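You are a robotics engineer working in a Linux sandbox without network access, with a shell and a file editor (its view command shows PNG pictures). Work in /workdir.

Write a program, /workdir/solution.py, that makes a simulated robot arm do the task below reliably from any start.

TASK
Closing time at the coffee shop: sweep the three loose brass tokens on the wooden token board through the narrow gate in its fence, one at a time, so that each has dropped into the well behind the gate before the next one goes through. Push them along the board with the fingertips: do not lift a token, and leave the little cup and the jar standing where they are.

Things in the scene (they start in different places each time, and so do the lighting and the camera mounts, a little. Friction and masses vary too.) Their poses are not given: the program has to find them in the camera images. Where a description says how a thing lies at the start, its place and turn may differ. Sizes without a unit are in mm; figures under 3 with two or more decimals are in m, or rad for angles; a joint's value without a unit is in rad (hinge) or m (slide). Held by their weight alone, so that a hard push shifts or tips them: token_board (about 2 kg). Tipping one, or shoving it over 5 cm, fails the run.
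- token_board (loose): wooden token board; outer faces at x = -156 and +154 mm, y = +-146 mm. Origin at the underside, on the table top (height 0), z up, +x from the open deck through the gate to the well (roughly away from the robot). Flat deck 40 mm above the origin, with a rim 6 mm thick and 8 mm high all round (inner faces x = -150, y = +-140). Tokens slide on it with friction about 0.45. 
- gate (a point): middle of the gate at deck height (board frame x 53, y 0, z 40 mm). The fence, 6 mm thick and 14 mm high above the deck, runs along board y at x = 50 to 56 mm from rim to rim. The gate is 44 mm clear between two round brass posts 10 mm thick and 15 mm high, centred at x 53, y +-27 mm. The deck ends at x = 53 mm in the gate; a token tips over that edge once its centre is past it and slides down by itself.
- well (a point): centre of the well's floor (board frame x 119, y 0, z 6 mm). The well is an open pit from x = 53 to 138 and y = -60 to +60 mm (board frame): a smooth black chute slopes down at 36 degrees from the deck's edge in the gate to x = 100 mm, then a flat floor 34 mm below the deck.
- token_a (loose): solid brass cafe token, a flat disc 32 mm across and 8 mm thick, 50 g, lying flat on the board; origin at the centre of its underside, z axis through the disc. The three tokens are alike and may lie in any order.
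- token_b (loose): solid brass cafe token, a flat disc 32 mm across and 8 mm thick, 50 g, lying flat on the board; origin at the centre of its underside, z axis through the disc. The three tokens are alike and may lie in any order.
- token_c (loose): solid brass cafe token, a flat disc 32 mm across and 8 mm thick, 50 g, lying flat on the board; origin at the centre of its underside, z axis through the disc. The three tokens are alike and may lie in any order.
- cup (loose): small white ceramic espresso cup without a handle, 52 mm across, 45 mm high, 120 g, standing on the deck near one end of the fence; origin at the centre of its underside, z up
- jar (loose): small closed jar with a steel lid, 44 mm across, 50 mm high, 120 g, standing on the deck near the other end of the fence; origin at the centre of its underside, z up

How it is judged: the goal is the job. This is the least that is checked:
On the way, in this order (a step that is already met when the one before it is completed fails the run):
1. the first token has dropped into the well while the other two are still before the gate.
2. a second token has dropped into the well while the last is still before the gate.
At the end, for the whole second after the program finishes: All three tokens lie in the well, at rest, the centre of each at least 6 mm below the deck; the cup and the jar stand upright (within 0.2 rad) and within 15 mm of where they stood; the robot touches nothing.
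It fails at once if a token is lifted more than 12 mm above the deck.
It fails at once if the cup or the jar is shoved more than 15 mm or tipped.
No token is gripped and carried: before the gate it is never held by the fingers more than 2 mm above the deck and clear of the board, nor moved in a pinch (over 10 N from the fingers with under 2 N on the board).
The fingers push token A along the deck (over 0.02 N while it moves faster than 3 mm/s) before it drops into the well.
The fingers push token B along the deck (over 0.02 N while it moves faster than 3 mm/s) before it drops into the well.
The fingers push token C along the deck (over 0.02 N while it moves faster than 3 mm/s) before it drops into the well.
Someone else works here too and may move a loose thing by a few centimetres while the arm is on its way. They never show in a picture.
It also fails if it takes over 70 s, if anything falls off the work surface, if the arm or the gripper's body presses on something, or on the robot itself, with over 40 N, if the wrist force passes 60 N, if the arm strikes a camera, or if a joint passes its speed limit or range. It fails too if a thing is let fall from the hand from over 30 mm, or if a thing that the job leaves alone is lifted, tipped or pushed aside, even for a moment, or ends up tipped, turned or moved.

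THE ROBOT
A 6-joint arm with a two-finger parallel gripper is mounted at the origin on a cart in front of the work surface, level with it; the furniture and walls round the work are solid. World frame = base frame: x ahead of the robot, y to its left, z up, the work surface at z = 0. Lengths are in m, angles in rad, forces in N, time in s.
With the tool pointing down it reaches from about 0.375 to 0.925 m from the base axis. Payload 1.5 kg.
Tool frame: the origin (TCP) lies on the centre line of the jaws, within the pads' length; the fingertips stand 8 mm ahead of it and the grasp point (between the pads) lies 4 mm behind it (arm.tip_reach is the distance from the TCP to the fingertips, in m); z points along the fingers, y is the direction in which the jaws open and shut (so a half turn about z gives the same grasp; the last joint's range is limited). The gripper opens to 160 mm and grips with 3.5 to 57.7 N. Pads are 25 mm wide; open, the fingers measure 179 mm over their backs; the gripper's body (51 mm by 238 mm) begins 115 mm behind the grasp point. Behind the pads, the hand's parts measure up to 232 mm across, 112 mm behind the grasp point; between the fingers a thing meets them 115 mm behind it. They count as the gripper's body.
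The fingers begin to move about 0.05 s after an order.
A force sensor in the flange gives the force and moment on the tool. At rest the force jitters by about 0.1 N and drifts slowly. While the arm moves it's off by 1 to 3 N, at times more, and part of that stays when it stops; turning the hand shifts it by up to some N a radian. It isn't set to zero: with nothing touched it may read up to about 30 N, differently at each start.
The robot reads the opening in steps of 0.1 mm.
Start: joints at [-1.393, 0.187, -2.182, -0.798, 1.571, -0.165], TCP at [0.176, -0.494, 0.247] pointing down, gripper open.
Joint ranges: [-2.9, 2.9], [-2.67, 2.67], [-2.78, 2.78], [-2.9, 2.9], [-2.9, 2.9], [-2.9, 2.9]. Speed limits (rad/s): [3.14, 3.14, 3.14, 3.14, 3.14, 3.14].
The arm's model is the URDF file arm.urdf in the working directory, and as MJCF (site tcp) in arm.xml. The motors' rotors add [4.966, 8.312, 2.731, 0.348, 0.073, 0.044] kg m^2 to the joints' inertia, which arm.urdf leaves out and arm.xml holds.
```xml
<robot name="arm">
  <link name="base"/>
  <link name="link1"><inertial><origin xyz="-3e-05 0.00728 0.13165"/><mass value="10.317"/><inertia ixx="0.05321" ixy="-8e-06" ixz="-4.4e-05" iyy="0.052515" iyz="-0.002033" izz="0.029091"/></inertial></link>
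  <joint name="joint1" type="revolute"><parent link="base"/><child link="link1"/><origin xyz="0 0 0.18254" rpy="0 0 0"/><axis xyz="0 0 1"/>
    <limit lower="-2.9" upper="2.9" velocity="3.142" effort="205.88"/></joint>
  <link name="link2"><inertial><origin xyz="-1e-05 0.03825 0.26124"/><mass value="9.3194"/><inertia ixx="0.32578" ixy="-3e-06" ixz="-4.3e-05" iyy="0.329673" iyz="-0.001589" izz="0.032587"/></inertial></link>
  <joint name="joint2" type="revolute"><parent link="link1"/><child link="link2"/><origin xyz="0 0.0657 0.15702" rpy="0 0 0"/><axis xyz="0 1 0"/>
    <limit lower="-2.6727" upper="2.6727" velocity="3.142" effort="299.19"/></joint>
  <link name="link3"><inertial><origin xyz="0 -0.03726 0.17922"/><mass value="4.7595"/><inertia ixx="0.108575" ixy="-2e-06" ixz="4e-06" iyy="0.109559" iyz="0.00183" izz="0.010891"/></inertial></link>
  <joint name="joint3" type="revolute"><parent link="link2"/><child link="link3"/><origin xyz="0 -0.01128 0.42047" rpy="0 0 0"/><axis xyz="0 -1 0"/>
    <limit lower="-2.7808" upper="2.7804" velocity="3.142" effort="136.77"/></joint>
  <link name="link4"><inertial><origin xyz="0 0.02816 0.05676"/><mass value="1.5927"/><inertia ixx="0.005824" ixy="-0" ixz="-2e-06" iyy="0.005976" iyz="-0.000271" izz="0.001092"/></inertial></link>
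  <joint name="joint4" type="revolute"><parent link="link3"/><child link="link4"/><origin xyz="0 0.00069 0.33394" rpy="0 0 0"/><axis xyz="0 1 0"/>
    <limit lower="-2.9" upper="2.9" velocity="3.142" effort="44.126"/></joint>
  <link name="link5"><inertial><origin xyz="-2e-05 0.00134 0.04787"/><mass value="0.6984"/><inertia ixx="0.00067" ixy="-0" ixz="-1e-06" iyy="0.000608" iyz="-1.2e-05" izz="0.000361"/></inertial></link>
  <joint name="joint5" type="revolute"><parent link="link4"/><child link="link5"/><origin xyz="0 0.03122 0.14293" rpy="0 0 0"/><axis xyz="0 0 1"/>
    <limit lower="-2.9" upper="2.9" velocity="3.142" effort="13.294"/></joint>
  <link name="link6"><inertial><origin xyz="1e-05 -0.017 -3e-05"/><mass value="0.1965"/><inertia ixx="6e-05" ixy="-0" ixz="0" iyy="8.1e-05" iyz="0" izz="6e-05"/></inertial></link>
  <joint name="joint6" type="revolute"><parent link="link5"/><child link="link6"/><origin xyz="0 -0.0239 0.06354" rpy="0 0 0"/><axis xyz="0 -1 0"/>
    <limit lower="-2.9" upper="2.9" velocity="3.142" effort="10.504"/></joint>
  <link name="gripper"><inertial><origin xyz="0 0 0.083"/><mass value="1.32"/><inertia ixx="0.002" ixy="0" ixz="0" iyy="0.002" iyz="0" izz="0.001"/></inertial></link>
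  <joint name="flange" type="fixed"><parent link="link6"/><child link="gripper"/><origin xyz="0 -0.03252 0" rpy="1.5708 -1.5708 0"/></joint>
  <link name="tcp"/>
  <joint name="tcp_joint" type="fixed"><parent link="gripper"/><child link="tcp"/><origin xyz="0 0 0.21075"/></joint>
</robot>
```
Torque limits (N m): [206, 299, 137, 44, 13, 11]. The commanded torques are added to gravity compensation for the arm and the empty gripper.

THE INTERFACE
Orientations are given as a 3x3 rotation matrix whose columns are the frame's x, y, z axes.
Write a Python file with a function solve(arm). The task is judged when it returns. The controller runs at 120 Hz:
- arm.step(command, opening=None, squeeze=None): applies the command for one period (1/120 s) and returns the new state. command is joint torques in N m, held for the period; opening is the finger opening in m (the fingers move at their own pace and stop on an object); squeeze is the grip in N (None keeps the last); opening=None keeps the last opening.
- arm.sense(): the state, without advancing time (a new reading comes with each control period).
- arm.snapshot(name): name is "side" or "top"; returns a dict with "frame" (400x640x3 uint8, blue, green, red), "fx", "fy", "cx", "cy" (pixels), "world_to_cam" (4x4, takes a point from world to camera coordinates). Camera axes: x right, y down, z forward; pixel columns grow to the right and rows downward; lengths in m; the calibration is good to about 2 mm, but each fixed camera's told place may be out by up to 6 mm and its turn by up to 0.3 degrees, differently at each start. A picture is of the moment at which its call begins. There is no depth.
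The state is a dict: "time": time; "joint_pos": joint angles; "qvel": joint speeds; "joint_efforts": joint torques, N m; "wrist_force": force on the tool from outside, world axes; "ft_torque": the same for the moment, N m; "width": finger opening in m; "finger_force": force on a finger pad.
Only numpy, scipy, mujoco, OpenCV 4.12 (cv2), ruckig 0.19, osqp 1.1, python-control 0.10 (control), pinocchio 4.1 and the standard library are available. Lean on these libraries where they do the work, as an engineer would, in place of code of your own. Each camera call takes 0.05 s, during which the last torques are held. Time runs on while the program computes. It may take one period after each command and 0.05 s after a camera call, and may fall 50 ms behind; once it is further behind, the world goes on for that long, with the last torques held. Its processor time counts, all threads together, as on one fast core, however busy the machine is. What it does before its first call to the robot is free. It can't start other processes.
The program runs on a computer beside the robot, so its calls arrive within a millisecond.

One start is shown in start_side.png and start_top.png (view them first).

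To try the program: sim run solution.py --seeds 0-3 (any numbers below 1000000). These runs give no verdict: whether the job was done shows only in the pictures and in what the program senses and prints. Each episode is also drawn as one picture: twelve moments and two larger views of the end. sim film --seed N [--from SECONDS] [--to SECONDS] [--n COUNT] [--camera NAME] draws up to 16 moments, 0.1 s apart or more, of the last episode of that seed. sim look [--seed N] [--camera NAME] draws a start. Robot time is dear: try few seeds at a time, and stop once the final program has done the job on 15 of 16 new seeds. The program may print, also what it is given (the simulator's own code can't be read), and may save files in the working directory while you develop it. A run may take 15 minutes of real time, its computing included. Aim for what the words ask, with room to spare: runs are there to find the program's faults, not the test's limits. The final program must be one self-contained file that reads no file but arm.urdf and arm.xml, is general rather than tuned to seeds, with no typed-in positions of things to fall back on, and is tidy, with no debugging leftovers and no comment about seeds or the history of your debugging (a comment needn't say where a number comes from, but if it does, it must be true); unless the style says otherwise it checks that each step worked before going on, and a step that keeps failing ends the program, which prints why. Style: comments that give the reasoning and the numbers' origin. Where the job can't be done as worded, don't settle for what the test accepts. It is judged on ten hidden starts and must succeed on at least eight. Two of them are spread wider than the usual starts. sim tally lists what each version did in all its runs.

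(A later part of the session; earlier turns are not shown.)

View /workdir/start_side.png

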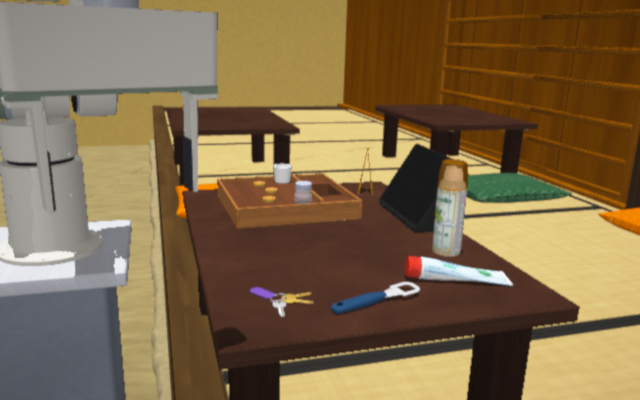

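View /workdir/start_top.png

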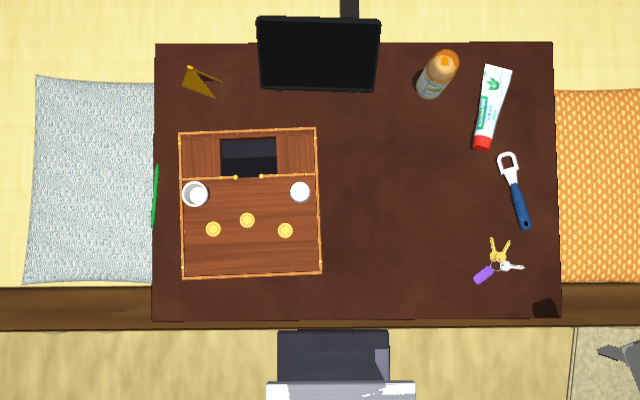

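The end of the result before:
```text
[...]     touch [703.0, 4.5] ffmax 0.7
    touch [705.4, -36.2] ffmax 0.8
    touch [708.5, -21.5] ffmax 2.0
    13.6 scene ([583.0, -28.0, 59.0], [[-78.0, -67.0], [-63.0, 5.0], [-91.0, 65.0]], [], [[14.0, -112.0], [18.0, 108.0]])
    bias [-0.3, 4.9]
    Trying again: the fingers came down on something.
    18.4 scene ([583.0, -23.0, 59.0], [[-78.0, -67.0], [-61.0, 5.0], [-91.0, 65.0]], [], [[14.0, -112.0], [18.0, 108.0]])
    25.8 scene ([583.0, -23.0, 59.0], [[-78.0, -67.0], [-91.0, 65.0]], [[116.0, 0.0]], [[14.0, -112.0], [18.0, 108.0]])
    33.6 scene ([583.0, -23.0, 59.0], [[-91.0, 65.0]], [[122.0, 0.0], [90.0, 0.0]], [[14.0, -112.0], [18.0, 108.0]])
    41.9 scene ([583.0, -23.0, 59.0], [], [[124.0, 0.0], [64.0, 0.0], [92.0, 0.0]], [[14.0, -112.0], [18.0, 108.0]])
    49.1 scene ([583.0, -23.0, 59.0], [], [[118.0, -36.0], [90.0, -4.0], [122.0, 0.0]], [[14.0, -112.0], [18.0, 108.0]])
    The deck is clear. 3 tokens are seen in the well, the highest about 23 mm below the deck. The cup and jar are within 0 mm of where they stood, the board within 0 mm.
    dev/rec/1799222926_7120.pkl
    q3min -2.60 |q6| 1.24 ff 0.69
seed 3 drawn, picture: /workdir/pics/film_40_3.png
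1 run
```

```bash
cd /workdir; sed -n '25,80p;255,700p' solution.py
```

```text

cv2.setNumThreads(1)    # all threads count towards the computing time, so more gain nothing

# ---- The board in its own frame, and the things on it, from the task's description ----
DECK_Z = 0.040
RIM_Z, FENCE_Z = DECK_Z + 0.008, DECK_Z + 0.014
DECK_BACK, DECK_SIDE = -0.150, 0.140      # inner faces of the rim
GATE_X, POST_Y, POST_R = 0.053, 0.027, 0.005
WELL_END, WELL_SIDE, WELL_FLOOR_Z = 0.138, 0.060, 0.006
CHUTE_SLOPE = np.tan(np.radians(36))
TOKEN_R, TOKEN_H, TOKEN_COUNT = 0.016, 0.008, 3
VESSEL_R = 0.026                          # the cup's radius; serves for the slimmer jar too
VESSEL_Z = DECK_Z + 0.045                 # the cup's lip; the jar's lid is 5 mm higher
# Centre lines of the 6 mm wide tops of the rim and the fence: (start, end, height).
RIDGES = [((-0.153, -0.143), (-0.153, 0.143), RIM_Z), ((0.151, -0.143), (0.151, 0.143), RIM_Z),
          ((-0.153, -0.143), (0.151, -0.143), RIM_Z), ((-0.153, 0.143), (0.151, 0.143), RIM_Z),
          ((GATE_X, -0.143), (GATE_X, -POST_Y), FENCE_Z), ((GATE_X, POST_Y), (GATE_X, 0.143), FENCE_Z)]

# ---- The robot, from its description ----
DT = 1 / 120
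FINGER_HALF_WIDTH = 0.0125                # the pads are 25 mm wide
FINGER_THICKNESS = 0.0095                 # (179 mm over the backs - 160 mm opening) / 2
# Pointing straight down, the elbow is at its stop at a reach of 0.375 m and 0.06 rad off it at
# UPRIGHT_REACH. Closer in, the hand leans to keep the wrist out there: 8 degrees at MIN_REACH.
UPRIGHT_REACH, MIN_REACH = 0.395, 0.360
HAND_LENGTH = 0.251                       # wrist axis to fingertips, from arm.xml

# ---- How the job is done ----
# Two edges 18 mm apart hold a token for any push within asin(9/16) = 34 degrees of the
# hand's heading, and the fingers (37 mm over their backs) still fit the 44 mm gate.
CRADLE_OPENING = 0.018
CRADLE_HALF_SPAN = CRADLE_OPENING / 2 + FINGER_THICKNESS
CRADLE_OFFSET = FINGER_HALF_WIDTH + np.sqrt(TOKEN_R ** 2 - (CRADLE_OPENING / 2) ** 2)   # hand to token centre
PUSH_Z = DECK_Z + 0.0025                  # fingertips off the deck, yet low on the token's 8 mm edge
HOVER_Z = DECK_Z + 0.025                  # 10 mm above the posts
TRAVEL_Z = DECK_Z + 0.075                 # 25 mm above the jar
LANDING_GAP = 0.007                       # the fingers come down this far short of the token
RELEASE_X = GATE_X + 0.009                # the token tips at GATE_X, before the hand has slowed much
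# Lanes through the gate: (y where the token crosses it, direction). On this slant the
# token passes the nearer post with (27 - 2) cos 22 - 21 = 2 mm to spare.
LEFT_LANE, MIDDLE_LANE, RIGHT_LANE = (0.002, np.radians(22)), (0.0, 0.0), (-0.002, np.radians(-22))
# A token on the chute whose face is seen at this x has its centre 10 mm below the deck; 6 are asked.
DROPPED_X = 0.076
BUMP_FORCE = 5.0                          # at the wrist; above the sensor's 1 to 3 N error in motion
# The finger pads' reading is zero in free air and was seen to stay under 0.9 N while moving tokens.
PAD_TOUCH, PAD_BUMP = 0.4, 2.0
TIME_LIMIT, ROUND_TIME = 70.0, 10.0       # ROUND_TIME covers one push and the look after it

# The board's pose, and board-frame centres of the tokens before and behind the gate and of the
# cup and jar. `seen_twice` is set when the survey before this one showed the same.
Scene = namedtuple("Scene", "board tokens past_gate vessels seen_twice", defaults=[False])


class Failure(Exception):
    """The job cannot be carried on; the message says why."""

    """Whether a picture in which the arm hides part of the board shows that something has moved."""
    board, share = fit_board(picture, search_board(picture))
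    if share < 0.25 or board_shift(scene.board, board) > 0.003:
        return True
    # A ring just inside a thing's outline shows bare wood once the thing is gone.
    ring = unit(np.linspace(0, 2 * np.pi, 32, endpoint=False))[None]
    for centres, radius, z in ((scene.tokens, 0.0145, DECK_Z + TOKEN_H), (scene.vessels, 0.017, VESSEL_Z)):
        for centre in centres:
            _, wood, _ = picture.materials(to_world(scene.board, centre + radius * ring), z)
            if wood.mean() > 0.3:
                return True
    return False


def unchanged(before, after):
    """Whether two scenes agree to within 3 mm."""
    old, new = (np.vstack([scene.tokens, scene.past_gate, scene.vessels]) for scene in (before, after))
    return (board_shift(before.board, after.board) < 0.003 and len(old) == len(new)
            and np.linalg.norm(old[:, None] - new, axis=-1).min(axis=1).max() < 0.003)


# ================================ Motion ================================

class Robot:
    """Moves the hand, pointing down, through poses (x, y, fingertip height, yaw)."""

    BANDWIDTH = 25.0        # rad/s; a thirtieth of the control rate
    # About three quarters of the torque that each joint took to keep moving slowly in a trial.
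    FRICTION = np.array([2.0, 2.3, 1.3, 0.45, 0.03, 0.1])
    YAW_LEVER = 0.06        # path length per rad of yaw, so that one speed limit covers both

    def __init__(self, arm):
        self.arm = arm
        self.model = mujoco.MjModel.from_xml_path("arm.xml")
        self.model.opt.gravity[:] = 0       # the arm compensates gravity itself
        self.data = mujoco.MjData(self.model)
        self.state = arm.sense()
        self.q_ref = np.array(self.state["joint_pos"])
        self.v_ref = np.zeros(6)
        self.integral = np.zeros(6)
        self.opening = CRADLE_OPENING
        self.forces = deque([np.array(self.state["wrist_force"])] * 24, maxlen=24)
        self.pose = self.measured_pose()

    def _kinematics(self, q):
        self.data.qpos[:] = q
        mujoco.mj_kinematics(self.model, self.data)
        mujoco.mj_comPos(self.model, self.data)
        jacobian = np.zeros((6, 6))
        mujoco.mj_jacSite(self.model, self.data, jacobian[:3], jacobian[3:], 0)
        axes = self.data.site_xmat[0].reshape(3, 3)
        return self.data.site_xpos[0] + self.arm.tip_reach * axes[:, 2], axes, jacobian

    def measured_pose(self):
        tip, axes, _ = self._kinematics(self.state["joint_pos"])
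        return np.append(tip, np.arctan2(axes[1, 0], axes[0, 0]))

    def _joints_for(self, pose):
        """Inverse kinematics; two Newton steps suffice, as the last reference is close by."""
        c, s = unit(pose[3])
        reach = np.linalg.norm(pose[:2])
        # logaddexp is max(0, .) with its corner rounded over 4 mm.
        lean = 0.004 * np.logaddexp(0, (UPRIGHT_REACH - reach) / 0.004) / HAND_LENGTH
        tilt = Rotation.from_rotvec(lean / reach * np.array([-pose[1], pose[0], 0])).as_matrix()
        wanted = tilt @ np.array([[c, s, 0], [s, -c, 0], [0, 0, -1]])
        # Leaning lowers a corner of the fingers, some 20 mm from their middle.
        target = pose[:3] + (0, 0, 0.02 * lean)
        q = self.q_ref.copy()
        for _ in range(2):
            tip, axes, jacobian = self._kinematics(q)
            twist = 0.5 * np.cross(axes.T, wanted.T).sum(axis=0)
            q += np.linalg.solve(jacobian, np.append(target - tip, twist))
        return q

    def _servo(self, q_next):
        """One period of computed-torque PID control that takes the reference on to `q_next`."""
        v_next = (q_next - self.q_ref) / DT
        error = self.q_ref - self.state["joint_pos"]
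        self.integral += error * DT
        w = self.BANDWIDTH
        accel = ((v_next - self.v_ref) / DT + 1.8 * w * ((v_next + self.v_ref) / 2 - self.state["qvel"])
                 + w ** 2 * error + 0.15 * w ** 3 * self.integral)
        self.data.qpos[:], self.data.qvel[:] = self.state["joint_pos"], self.state["qvel"]
        mujoco.mj_forward(self.model, self.data)
        torque = np.zeros(6)
        mujoco.mj_mulM(self.model, self.data, torque, accel)
        torque += self.data.qfrc_bias + self.FRICTION * np.tanh(v_next / 0.01)
        self.q_ref, self.v_ref = q_next, v_next
        self.state = self.arm.step(torque, opening=self.opening)
        self.forces.append(np.array(self.state["wrist_force"]))

    def level(self):
        """Turn the hand, which starts a little askew, to point straight down."""
        start, end = self.q_ref, self._joints_for(self.pose)
        for blend in 0.5 - 0.5 * np.cos(np.linspace(0, np.pi, 30)):
            self._servo(start + blend * (end - start))

    def rest(self, seconds):
        self.v_ref = np.zeros(6)
        for _ in range(round(seconds / DT)):
            self._servo(self.q_ref)

    def force(self):
        """The wrist force, averaged over 50 ms. Its zero is unknown, so only changes mean anything."""
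        return np.mean(list(self.forces)[-6:], axis=0)

    def _force_jump(self):
        """The force now minus that of 0.1 to 0.2 s ago.

        The sensor's zero wanders by several N as the hand moves and turns, but slowly,
        whereas running into the board builds up force within a few periods.
        """
        forces = np.array(self.forces)
        return forces[-3:].mean(axis=0) - forces[:12].mean(axis=0)

    def follow(self, poses, speed, accel, stop=None):
        """Run through `poses`. Returns False if `stop()` cut the move short."""
        path = np.vstack([self.pose, poses])
        arc = np.append(0, np.cumsum(np.linalg.norm(np.diff(path, axis=0) * (1, 1, 1, self.YAW_LEVER), axis=1)))
        limits, profile = ruckig.InputParameter(1), ruckig.Trajectory(1)
        limits.target_position = [arc[-1]]
        limits.max_velocity, limits.max_acceleration, limits.max_jerk = [speed], [accel], [15 * accel]
        ruckig.Ruckig(1).calculate(limits, profile)
        times = np.clip(np.arange(-4, profile.duration / DT + 5) * DT, 0, profile.duration)
        progress = [profile.at_time(t)[0][0] for t in times]
        samples = np.column_stack([np.interp(progress, arc, column) for column in path.T])
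        # A little smoothing keeps the path's corners from jolting the arm.
        for pose in gaussian_filter1d(samples, 2.5, axis=0, mode="nearest"):
            self.pose = pose
            self._servo(self._joints_for(pose))
            if stop and stop():
                self.v_ref = np.zeros(6)
                return False
        return True

    def guarded(self, poses, speed, accel, mishap):
        """A move that should meet nothing heavier than a token. Backs off if it does."""
        self.rest(0.1)
        trail = []

        def bumped():
            trail.append(self.pose)
            return self.state["finger_force"] > PAD_BUMP or np.linalg.norm(self._force_jump()) > BUMP_FORCE

        if not self.follow(poses, speed, accel, bumped):
            self.follow(trail[:-16:-1], speed, accel)       # the last eighth of a second, backwards
            raise Setback(mishap)

    def slide(self, offset, speed=0.06, accel=0.5, stop=None):
        return self.follow([self.pose + (*offset, 0, 0)], speed, accel, stop)

    def at_height(self, z):
        return np.array([*self.pose[:2], z, self.pose[3]])

    def to_height(self, z):
        self.follow([self.at_height(z)], 0.35, 2.0)

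    def travel(self, xy, yaw):
        """Rise clear of the cup and jar, then swing round the base to a place at that height."""
        if self.pose[2] < TRAVEL_Z - 0.001:
            self.to_height(TRAVEL_Z)
        ends = [(np.hypot(x, y), np.arctan2(y, x), z, a) for x, y, z, a in (self.pose, (*xy, TRAVEL_Z, yaw))]
        radius, azimuth, z, yaws = np.linspace(*ends, 200).T
        # A mostly turning move is slowed so that the last joint stays under 2 of its 3.14 rad/s.
        swing = abs(yaws[-1] - yaws[0] - azimuth[-1] + azimuth[0])
        length = max(np.linalg.norm(xy - self.pose[:2]), self.YAW_LEVER * abs(yaw - self.pose[3]), 0.01)
        speed = min(0.55, 2.0 * length / max(swing, 0.01))
        self.follow(np.column_stack([radius[:, None] * unit(azimuth), z, yaws]), speed, 1.5)

    def picture(self, bias):
        self.rest(0.1)      # the torques are held during the call, so the arm must be still
        return Picture(self.arm.snapshot("top"), bias)


# ================================ Planning a push ================================

def trace(controls, skew, release, count):
    """Token centres and hand headings along cubic Bezier curves that run on straight to `release`.

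    The first sample is where the fingers land. The heading starts `skew` off the
    direction of travel and lines up with it on the way.
    """
    curve = BPoly(controls[:, None], [0, 1])
    u = np.linspace(0, 1, count)
    centres, tangent = curve(u), curve.derivative()(u)
    heading = np.unwrap(np.arctan2(tangent[..., 1], tangent[..., 0]), axis=0) + np.multiply.outer(1 - u, skew)
    landing = centres[:1] - LANDING_GAP * unit(heading[:1])
    through = np.linspace(centres[-1], release, 6)[1:]
    return (np.concatenate([landing, centres, through]),
            np.concatenate([heading[:1], heading, np.repeat(heading[-1:], len(through), axis=0)]))


def gaps_to(obstacles, radius, centres, heading):
    """Gaps from the token, and from the fingers behind it, to the nearest of some round obstacles."""
    dx, dy = obstacles[:, 0] - centres[..., :1], obstacles[:, 1] - centres[..., 1:]
    c, s = np.cos(heading)[..., None], np.sin(heading)[..., None]
    ahead = np.maximum(np.abs(dx * c + dy * s + CRADLE_OFFSET) - FINGER_HALF_WIDTH, 0)
    aside = np.maximum(np.abs(dy * c - dx * s) - CRADLE_HALF_SPAN, 0)
    return (np.sqrt((dx ** 2 + dy ** 2).min(axis=-1, initial=1)) - TOKEN_R - radius,
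            np.sqrt((ahead ** 2 + aside ** 2).min(axis=-1, initial=1)) - radius)


def path_costs(scene, index, centres, heading):
    """Cost of each path for token `index`: its length, plus charges for turning and for tight gaps."""
    hand = centres - CRADLE_OFFSET * unit(heading)
    c, s = np.abs(np.cos(heading)), np.abs(np.sin(heading))
    fingers_rim = np.minimum(hand[..., 0] - DECK_BACK - FINGER_HALF_WIDTH * c - CRADLE_HALF_SPAN * s,
                             DECK_SIDE - np.abs(hand[..., 1]) - FINGER_HALF_WIDTH * s - CRADLE_HALF_SPAN * c)
    token_rim = np.minimum(centres[..., 0] - DECK_BACK, DECK_SIDE - np.abs(centres[..., 1])) - TOKEN_R
    # The fence counts as a row of posts, too close together for a token or the hand to enter.
    fence = np.array([(GATE_X, side * y) for side in (-1, 1) for y in np.arange(POST_Y, DECK_SIDE, 0.015)])
    token_fence, fingers_fence = gaps_to(fence, POST_R, centres, heading)
    token_vessel, fingers_vessel = gaps_to(scene.vessels, VESSEL_R, centres, heading)
    token_token, fingers_token = gaps_to(np.delete(scene.tokens, index, axis=0), TOKEN_R, centres, heading)
    reach = np.linalg.norm(to_world(scene.board, hand), axis=-1) - MIN_REACH
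    # (gaps, least allowed, wanted). The cup and jar must never be touched; another token may
    # be brushed but not landed on. Where the token lies now ([:2]) is not the path's fault.
    rules = [(token_vessel[2:], 0.001, 0.015), (fingers_vessel, 0.004, 0.018),
             (token_token[2:], -0.004, 0.008), (fingers_token, -0.004, 0.010), (fingers_token[:1], 0.002, 0.010),
             (token_fence[2:], -0.001, 0.002), (fingers_fence, 0.001, 0.003),
             (token_rim[2:], -0.001, 0.005), (fingers_rim, 0.0015, 0.008), (reach, 0.0, 0.02)]
    turning = np.abs(np.diff(heading, axis=0))
    cost = (np.linalg.norm(np.diff(centres, axis=0), axis=-1) + 0.03 * turning + 0.1 * turning ** 2).sum(axis=0)
    # No cusps or loops, and the last joint within 2.7 of its 2.9 rad. That joint is the hand's
    # yaw against the arm, whose plane lies up to 0.25 rad off the bearing of the hand.
    world = to_world(scene.board, hand)
    wrist = np.abs(heading + scene.board[2] - np.arctan2(world[..., 1], world[..., 0])) + 0.25
    cost[(turning.max(axis=0) > 0.8) | (np.abs(heading[-1]) > np.pi) | (wrist.max(axis=0) > 2.7)] = np.inf
    for gaps, least, wanted in rules:
        gap = gaps.min(axis=0)
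        cost += np.where(gap < least, np.inf, 0.2 * (np.maximum(wanted - gap, 0) / (wanted - least)) ** 2)
    return cost


def open_lanes(past_gate):
    """The lanes that lead away from the tokens already in the well."""
    if len(past_gate) == 0:
        return [LEFT_LANE, RIGHT_LANE]
    highest = past_gate[past_gate[:, 0].argmin()]
    return [RIGHT_LANE if highest[1] > 0 else LEFT_LANE]


def plan_push(robot, scene, lanes):
    """Hand poses for the cheapest push of any token down one of `lanes`, or None if there is none."""
    handles = (0.012, 0.03, 0.06)
    first, out, into, skew = (v.ravel() for v in np.meshgrid(np.radians(np.arange(-140, 141, 10)), handles, handles,
                                                             np.radians([-18, 0, 18])))
    best_cost, best = np.inf, None
    for index, token in enumerate(scene.tokens):
        for lane_y, slant in lanes:
            # The curve joins the lane before the token's front comes level with the posts;
            # for a token that is nearly there, halfway to the release.
            entry_x = max(GATE_X - POST_R - TOKEN_R, (token[0] + RELEASE_X) / 2)
            entry, release = (np.array([x, lane_y + (x - GATE_X) * np.tan(slant)]) for x in (entry_x, RELEASE_X))
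            scale = min(1, np.linalg.norm(entry - token) / 0.04)    # long handles would loop a short curve
            controls = np.stack(np.broadcast_arrays(token, token + scale * out[:, None] * unit(first),
                                                    entry - scale * into[:, None] * unit(slant), entry))
            cost = path_costs(scene, index, *trace(controls, skew, release, 20)) + 0.15 * np.abs(skew)
            pick = cost.argmin()
            if cost[pick] < best_cost:
                best_cost, best = cost[pick], trace(controls[:, pick], skew[pick], release, 150)
            robot.rest(3 * DT)      # keeps the controller running through the search
    if best is None:
        return None
    centres, heading = best
    hand = to_world(scene.board, centres - CRADLE_OFFSET * unit(heading))
    return np.column_stack([hand, np.full(len(hand), PUSH_Z), heading + scene.board[2]])


# ================================ The job ================================

def survey(robot, bias, board=None):
    """Swing the arm off the `board` (if it is over it) and take stock of everything on it."""
    for margin in np.radians([20, 35, 45]):     # 20 degrees clears the 238 mm wide hand; more is for retries
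        if board is not None:
            corners = to_world(board, [end for ridge in RIDGES for end in ridge[:2]])
            # Always to the right, where the arm starts, and no further round than its start.
            azimuth = max(np.arctan2(corners[:, 1], corners[:, 0]).min() - margin, np.radians(-70))
            robot.travel(0.45 * unit(azimuth), azimuth / 2)
        scene = read_scene(robot.picture(bias))
        # Tokens heaped in the well may be miscounted, but if any is off the deck some must be there.
        if scene and len(scene.vessels) == 2 and len(scene.tokens) <= TOKEN_COUNT:
            if (len(scene.tokens) < TOKEN_COUNT) == (len(scene.past_gate) > 0):
                return scene
    raise Failure("the board, its tokens, the cup and the jar cannot all be made out")


def confirm(robot, bias, scene):
    """A last look before the fingers go down.

    Two clear views that agree outweigh this half-hidden one, so that a trick of the
    light cannot hold up the job for ever.
    """
    if not scene.seen_twice and contradicts(robot.picture(bias), scene):
        raise Setback("something was moved while the arm was on its way")


def touch(robot, direction, reach):
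    """Feel for a wall; returns the hand's (x, y) at contact.

    The pads feel the wall at a fraction of the force that would slide the 2 kg board. The
    wrist backs them up; it is compared with its reading at rest, as the hand gives way
    sideways and the force then builds up only slowly.
    """
    robot.rest(0.15)
    zero = robot.force()

    def felt():
        return robot.state["finger_force"] > PAD_TOUCH or (zero - robot.force())[:2] @ direction > 3.5

    if robot.slide(reach * direction, 0.015, 0.3, stop=felt):
        raise Setback("a wall of the well was not where it was seen")
    contact = robot.measured_pose()[:2]
    robot.slide(-0.004 * direction)
    return contact


def feel_well(robot, scene):
    """The camera's bias, from touching the well's end wall and both its sides."""
    board = scene.board
    ahead, left = unit(board[2]), unit(board[2] + np.pi / 2)
    # Parted by 60 mm at x = 105 mm and 9 mm deep, the fingers have 20 mm to each wall
    # and more to the chute: enough for the camera's 13 mm.
    robot.opening = 0.060
    robot.travel(to_world(board, (0.105, 0)), board[2])
    confirm(robot, np.zeros(2), scene)
    robot.to_height(HOVER_Z)
    robot.guarded([robot.at_height(DECK_Z - 0.009)], 0.04, 0.5, "the fingers missed the well")
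    end = touch(robot, ahead, 0.036)
    one_side = touch(robot, left, 0.036)
    play = 2 * (WELL_SIDE - FINGER_THICKNESS) - robot.state["width"]
    robot.slide(-(play - 0.009) * left)
    other_side = touch(robot, -left, 0.010)
    # A false touch shows as the wrong width, or as an end wall that is elsewhere the second time.
    robot.slide(0.010 * left)
    end_again = touch(robot, ahead, 0.008)
    if abs((one_side - other_side) @ left - play) > 0.003 or abs((end_again - end) @ ahead) > 0.002:
        raise Setback("the touches do not fit the shape of the well")
    return turn((to_board(board, end_again)[0] + FINGER_HALF_WIDTH - WELL_END,
                 to_board(board, (one_side + other_side) / 2)[1]), board[2])


def calibrate(robot):
    """Returns the camera's bias and the scene as corrected by it."""
    scene = survey(robot, np.zeros(2))
    for _ in range(3):
        try:
            bias = feel_well(robot, scene)
        except Setback as setback:
            print(f"Trying again: {setback}.")
            bias = None
        robot.to_height(TRAVEL_Z)
        robot.opening = CRADLE_OPENING
        before, scene = scene, survey(robot, np.zeros(2), scene.board)
        # The touches only hold if the board lay still between the two pictures.
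        if bias is not None and board_shift(before.board, scene.board) < 0.002:
            return bias, scene._replace(board=scene.board + (*bias, 0))
        scene = scene._replace(seen_twice=unchanged(before, scene))
    raise Failure("the camera could not be checked against the well's walls")


def push_token(robot, bias, scene):
    path = plan_push(robot, scene, open_lanes(scene.past_gate))
    if path is None:
        path = plan_push(robot, scene, [MIDDLE_LANE, LEFT_LANE, RIGHT_LANE])
    if path is None:
        raise Failure("no token can be pushed to the gate without disturbing something")
    landing, yaw = path[0, :2], path[0, 3]
    # A last look from 35 mm further back, where the hand's body leaves the token in view.
    hover = landing - 0.035 * unit(yaw)
    hover *= max(1, MIN_REACH / np.linalg.norm(hover))
    room = np.linalg.norm(to_world(scene.board, scene.vessels) - hover, axis=1).min()
    if room < VESSEL_R + 0.035:     # the fingers' corners reach 22 mm
        hover = landing
    robot.travel(hover, yaw)
    robot.to_height(HOVER_Z)
    confirm(robot, bias, scene)
    robot.follow([(*landing, DECK_Z + TOKEN_H + 0.008, yaw)], 0.2, 1.5)
    robot.guarded(path[:1], 0.03, 0.5, "the fingers came down on something")
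    robot.guarded(path[1:], 0.08, 0.8, "the push met resistance")
    robot.slide(-0.005 * unit(robot.pose[3]))       # so that rising fingers cannot drag a token up


def clear_chute(robot, bias, scene):
    """Push a token that props up a queue on the chute sideways, so that the queue slides down."""
    queue = scene.past_gate[np.argsort(scene.past_gate[:, 0])]
    # The highest token is still between the posts and cannot go sideways; the next one can.
    x, y = queue[min(1, len(queue) - 1)]
    side = 1.0 if y > queue[0, 1] else -1.0
    # The back of a shut finger pushes. Its uphill edge stays 2 mm above the chute and
    # 3 mm uphill of the token's centre, so that it reaches down to the token's edge.
    uphill = min(x - 0.003, WELL_END - 2 * FINGER_HALF_WIDTH - 0.005)
    contact = TOKEN_R + FINGER_THICKNESS
    start = np.clip(y - side * (contact + 0.006), -0.046, 0.046)    # 4 mm or more off the side walls
    finish = side * (WELL_SIDE - TOKEN_R - 0.005 - contact)
    robot.opening = 0.0
    robot.travel(to_world(scene.board, (uphill + FINGER_HALF_WIDTH, start)), scene.board[2])
    confirm(robot, bias, scene)
    robot.to_height(HOVER_Z - 0.010)
    robot.guarded([robot.at_height(well_height(uphill) + 0.002)], 0.04, 0.5, "the fingers came down on something")
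    robot.guarded([robot.pose + (*turn((0, finish - start), scene.board[2]), 0, 0)], 0.05, 0.5,
                  "the token on the chute did not give way")
    robot.slide(turn((0, -side * 0.005), scene.board[2]))


def sweep_tokens(robot):
    """Does the job; returns the scene before the first push and after the last."""
    robot.level()
    bias, first = calibrate(robot)
    scene, setbacks = first, 0
    while True:
        # The next token only goes once those before it are well down in the well.
        queued = np.any(scene.past_gate[:, 0] < DROPPED_X)
        if not queued and len(scene.tokens) == 0:
            return first, scene
        if setbacks > 3:
            raise Failure("too many pushes came to nothing")
        if robot.state["time"] > TIME_LIMIT - ROUND_TIME:
            raise Failure("there is no time left for another push")
        try:
            (clear_chute if queued else push_token)(robot, bias, scene)
        except Setback as setback:
            print(f"Trying again: {setback}.")
        robot.to_height(TRAVEL_Z)
        robot.opening = CRADLE_OPENING
        before, scene = scene, survey(robot, bias, scene.board)
        scene = scene._replace(seen_twice=unchanged(before, scene))
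        if len(scene.tokens) >= len(before.tokens):
            setbacks += 1


def solve(arm):
    robot = Robot(arm)
    try:
        first, last = sweep_tokens(robot)
        depth = DECK_Z - well_height(last.past_gate[:, 0].min()) - TOKEN_H / 2
        before, after = (to_world(scene.board, scene.vessels) for scene in (first, last))
        moved = np.linalg.norm(before[:, None] - after, axis=-1).min(axis=1).max()
        print(f"The deck is clear. {len(last.past_gate)} tokens are seen in the well, the highest about "
              f"{1000 * depth:.0f} mm below the deck. The cup and jar are within {1000 * moved:.0f} mm "
              f"of where they stood, the board within {1000 * board_shift(first.board, last.board):.0f} mm.")
    except Failure as failure:
        print(f"Stopped: {failure}.")
    robot.rest(0.2)
```

```bash
cd /workdir; sed -i 's/whereas running into the board builds up force within a few periods./whereas running into the board at pushing speed builds up force within that time./' solution.py; sim run solution.py --seeds 2000-2007 | grep -vE 'printed:|drawn' | sed 's/peaks (.*): //'
```

```text
seed 2000: ran (36.63 s)
  {'wrist_N': 4.29, 'joint_speed': 0.52}
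    The deck is clear. 3 tokens are seen in the well, the highest about 21 mm below the deck. The cup and jar are within 0 mm of where they stood, the board within 0 mm.
seed 2001: ran (36.26 s)
  {'wrist_N': 4.34, 'joint_speed': 0.58}
    The deck is clear. 3 tokens are seen in the well, the highest about 23 mm below the deck. The cup and jar are within 0 mm of where they stood, the board within 0 mm.
seed 2002: ran (36.35 s)
  {'wrist_N': 4.06, 'joint_speed': 0.6}
    The deck is clear. 3 tokens are seen in the well, the highest about 23 mm below the deck. The cup and jar are within 2 mm of where they stood, the board within 0 mm.
seed 2003: ran (38.12 s)
  {'wrist_N': 4.04, 'joint_speed': 0.58}
    The deck is clear. 3 tokens are seen in the well, the highest about 21 mm below the deck. The cup and jar are within 0 mm of where they stood, the board within 0 mm.
seed 2004: ran (36.43 s)
  {'wrist_N': 4.02, 'joint_speed': 0.47}
    The deck is clear. 3 tokens are seen in the well, the highest about 24 mm below the deck. The cup and jar are within 0 mm of where they stood, the board within 0 mm.
seed 2005: ran (36.8 s)
  {'wrist_N': 4.0, 'joint_speed': 0.5}
    The deck is clear. 3 tokens are seen in the well, the highest about 24 mm below the deck. The cup and jar are within 0 mm of where they stood, the board within 0 mm.
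seed 2006: ran (36.59 s)
  {'wrist_N': 4.31, 'joint_speed': 0.55}
    The deck is clear. 3 tokens are seen in the well, the highest about 21 mm below the deck. The cup and jar are within 0 mm of where they stood, the board within 0 mm.
seed 2007: ran (37.13 s, 0.05 s of it while the program computed)
  {'wrist_N': 4.07, 'joint_speed': 0.5}
    The deck is clear. 3 tokens are seen in the well, the highest about 21 mm below the deck. The cup and jar are within 0 mm of where they stood, the board within 0 mm.
8 run
```

```bash
cd /workdir; sim run solution.py --seeds 2008-2015 | grep -vE 'printed:|drawn' | sed 's/peaks (.*): //'; python3 - <<'E'
import cv2,glob,numpy as np
t=[cv2.imread(sorted(glob.glob(f'pics/film_*_{s}.png'))[-1])[740:1080,100:500] for s in range(2000,2016)]
cv2.imwrite('m.png',np.vstack([np.hstack(t[i:i+4]) for i in range(0,16,4)]))
E
sim tally solution.py | tail -20; sim film --seed 2015 --from 18.4 --to 19.9 --n 12 --camera side
```

View /workdir/m.png

```text
seed 2008: ran (37.02 s)
  {'wrist_N': 4.2, 'joint_speed': 0.61}
    The deck is clear. 3 tokens are seen in the well, the highest about 23 mm below the deck. The cup and jar are within 0 mm of where they stood, the board within 0 mm.
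seed 2009: ran (36.86 s)
  {'wrist_N': 4.32, 'joint_speed': 0.49}
    The deck is clear. 3 tokens are seen in the well, the highest about 23 mm below the deck. The cup and jar are within 0 mm of where they stood, the board within 0 mm.
seed 2010: ran (36.72 s)
  {'wrist_N': 4.12, 'joint_speed': 0.64}
    The deck is clear. 3 tokens are seen in the well, the highest about 24 mm below the deck. The cup and jar are within 0 mm of where they stood, the board within 0 mm.
seed 2011: ran (36.86 s)
  {'wrist_N': 4.24, 'joint_speed': 0.58}
    The deck is clear. 3 tokens are seen in the well, the highest about 23 mm below the deck. The cup and jar are within 2 mm of where they stood, the board within 0 mm.
seed 2012: ran (37.38 s)
  {'wrist_N': 4.15, 'joint_speed': 0.63}
    The deck is clear. 3 tokens are seen in the well, the highest about 23 mm below the deck. The cup and jar are within 0 mm of where they stood, the board within 0 mm.
seed 2013: ran (37.15 s, 0.05 s of it while the program computed)
  {'wrist_N': 4.08, 'joint_speed': 0.59}
    The deck is clear. 3 tokens are seen in the well, the highest about 23 mm below the deck. The cup and jar are within 0 mm of where they stood, the board within 0 mm.
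seed 2014: ran (37.53 s)
  {'wrist_N': 4.18, 'joint_speed': 0.55}
    The deck is clear. 3 tokens are seen in the well, the highest about 23 mm below the deck. The cup and jar are within 2 mm of where they stood, the board within 0 mm.
seed 2015: ran (36.69 s)
  {'wrist_N': 4.29, 'joint_speed': 0.49}
    The deck is clear. 3 tokens are seen in the well, the highest about 23 mm below the deck. The cup and jar are within 0 mm of where they stood, the board within 0 mm.
8 run
versions 1-1: 1 runs
version 2, dev/probe.py: 1 runs, on seeds 0; peak wrist force 2 N, highest fall 0 mm, largest shift of a thing to be left alone 3 mm
version 3, dev/t.py: 2 runs, on seeds 0-1; peak wrist force 9 N, highest fall 4 mm, largest shift of a thing to be left alone 4 mm
version 4, dev/t.py: 4 runs, on seeds 2-5; peak wrist force 5 N, highest fall 4 mm, largest shift of a thing to be left alone 4 mm
version 5, dev/t.py: 6 runs, on seeds 6-11; peak wrist force 6 N, highest fall 5 mm, largest shift of a thing to be left alone 4 mm
version 6, dev/tf.py: 2 runs, on seeds 0-1; peak wrist force 6 N, highest fall 4 mm, largest shift of a thing to be left alone 4 mm
version 7, dev/t.py: 3 runs, on seeds 95,109,132; peak wrist force 6 N, highest fall 4 mm, largest shift of a thing to be left alone 4 mm
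version 8, dev/tf.py: 1 runs, on seeds 62; peak wrist force 5 N, highest fall 4 mm, largest shift of a thing to be left alone 0 mm
version 9, solution.py: 16 runs, on seeds 1000-1015; peak wrist force 7 N, highest fall 5 mm, largest shift of a thing to be left alone 32 mm
version 10, dev/t.py: 1 runs, on seeds 1008; peak wrist force 5 N, highest fall 4 mm, largest shift of a thing to be left alone 2 mm
version 11, dev/t.py: 2 runs, on seeds 1005,1008; peak wrist force 4 N, highest fall 5 mm, largest shift of a thing to be left alone 4 mm
version 12, dev/tf.py: 1 runs, on seeds 3; peak wrist force 6 N, highest fall 3 mm, largest shift of a thing to be left alone 4 mm
version 13, solution.py as it stands: 16 runs, on seeds 2000-2015; peak wrist force 4 N, highest fall 5 mm, largest shift of a thing to be left alone 4 mm
picture: /workdir/pics/part_0_2015.png
```

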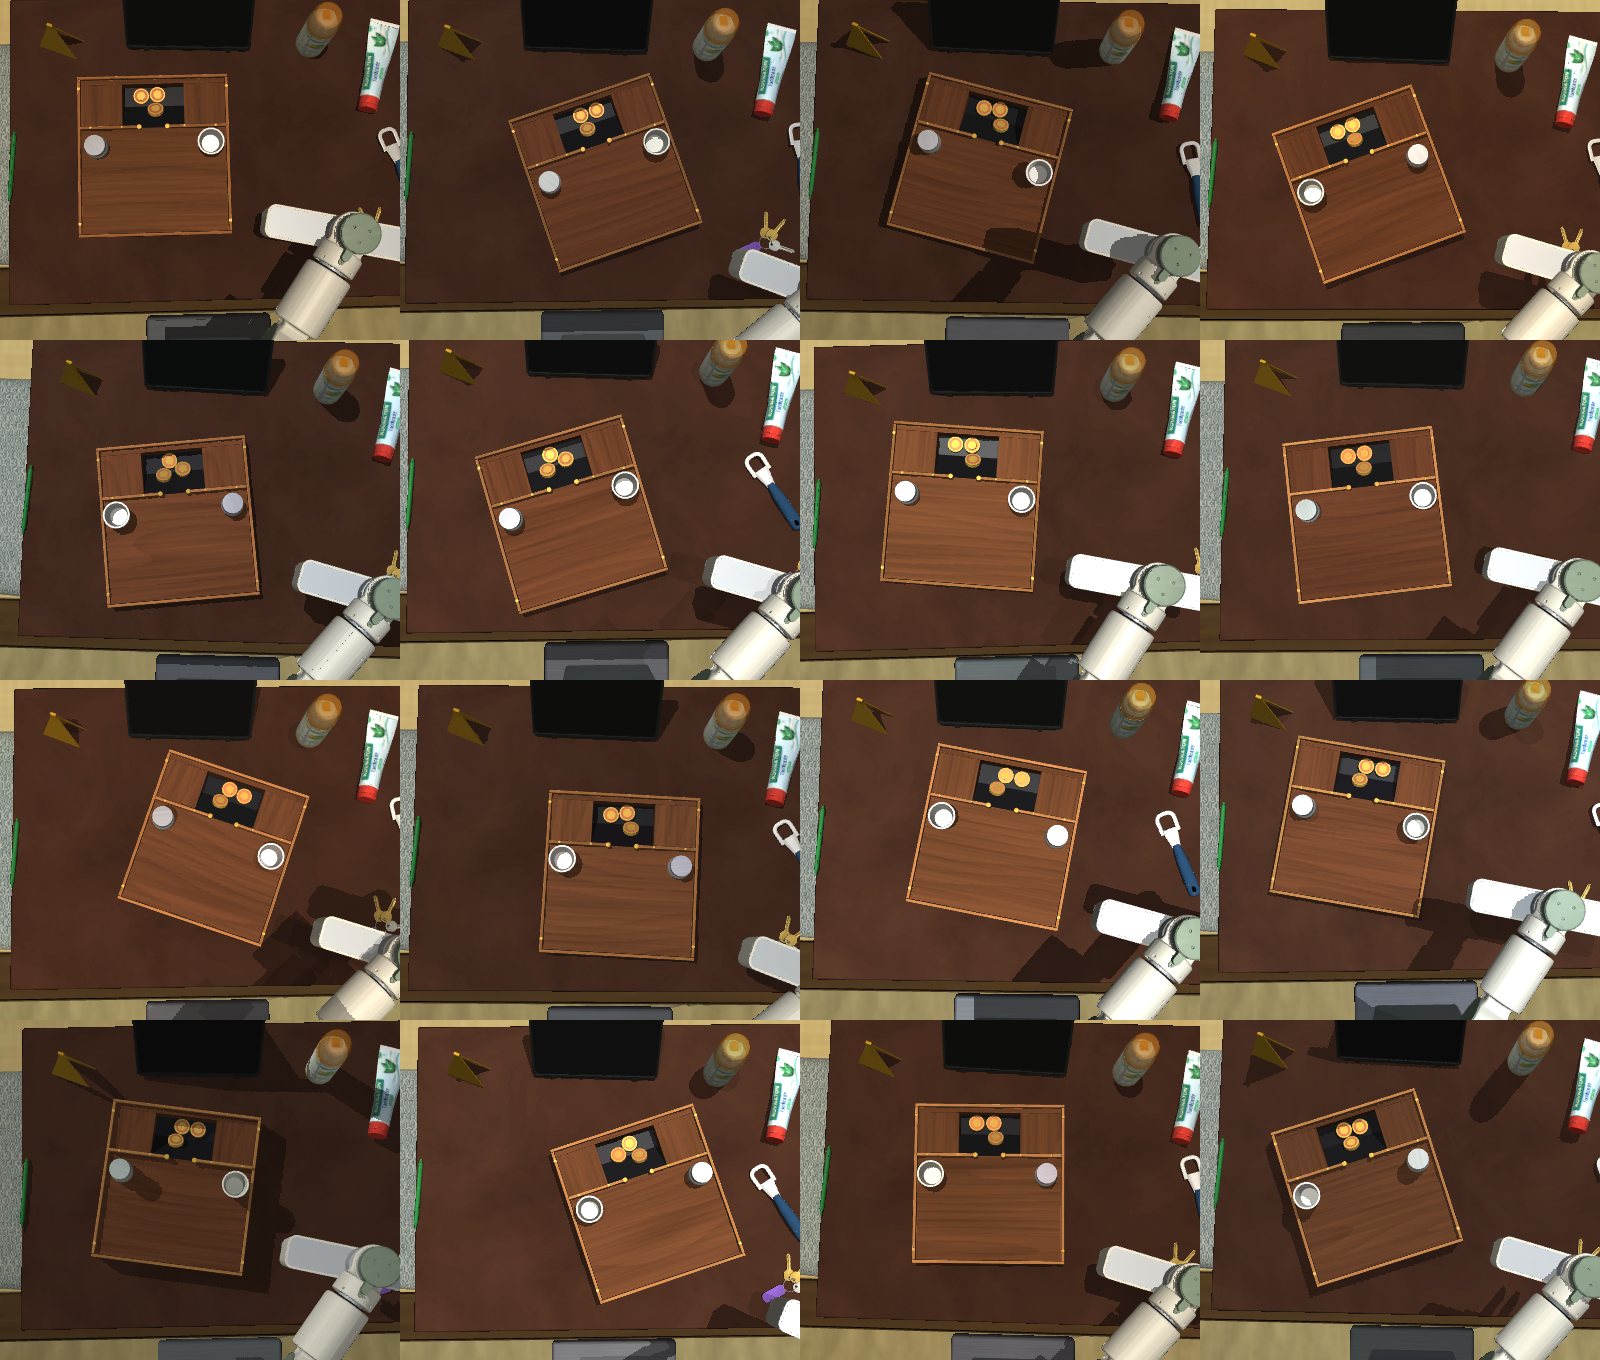

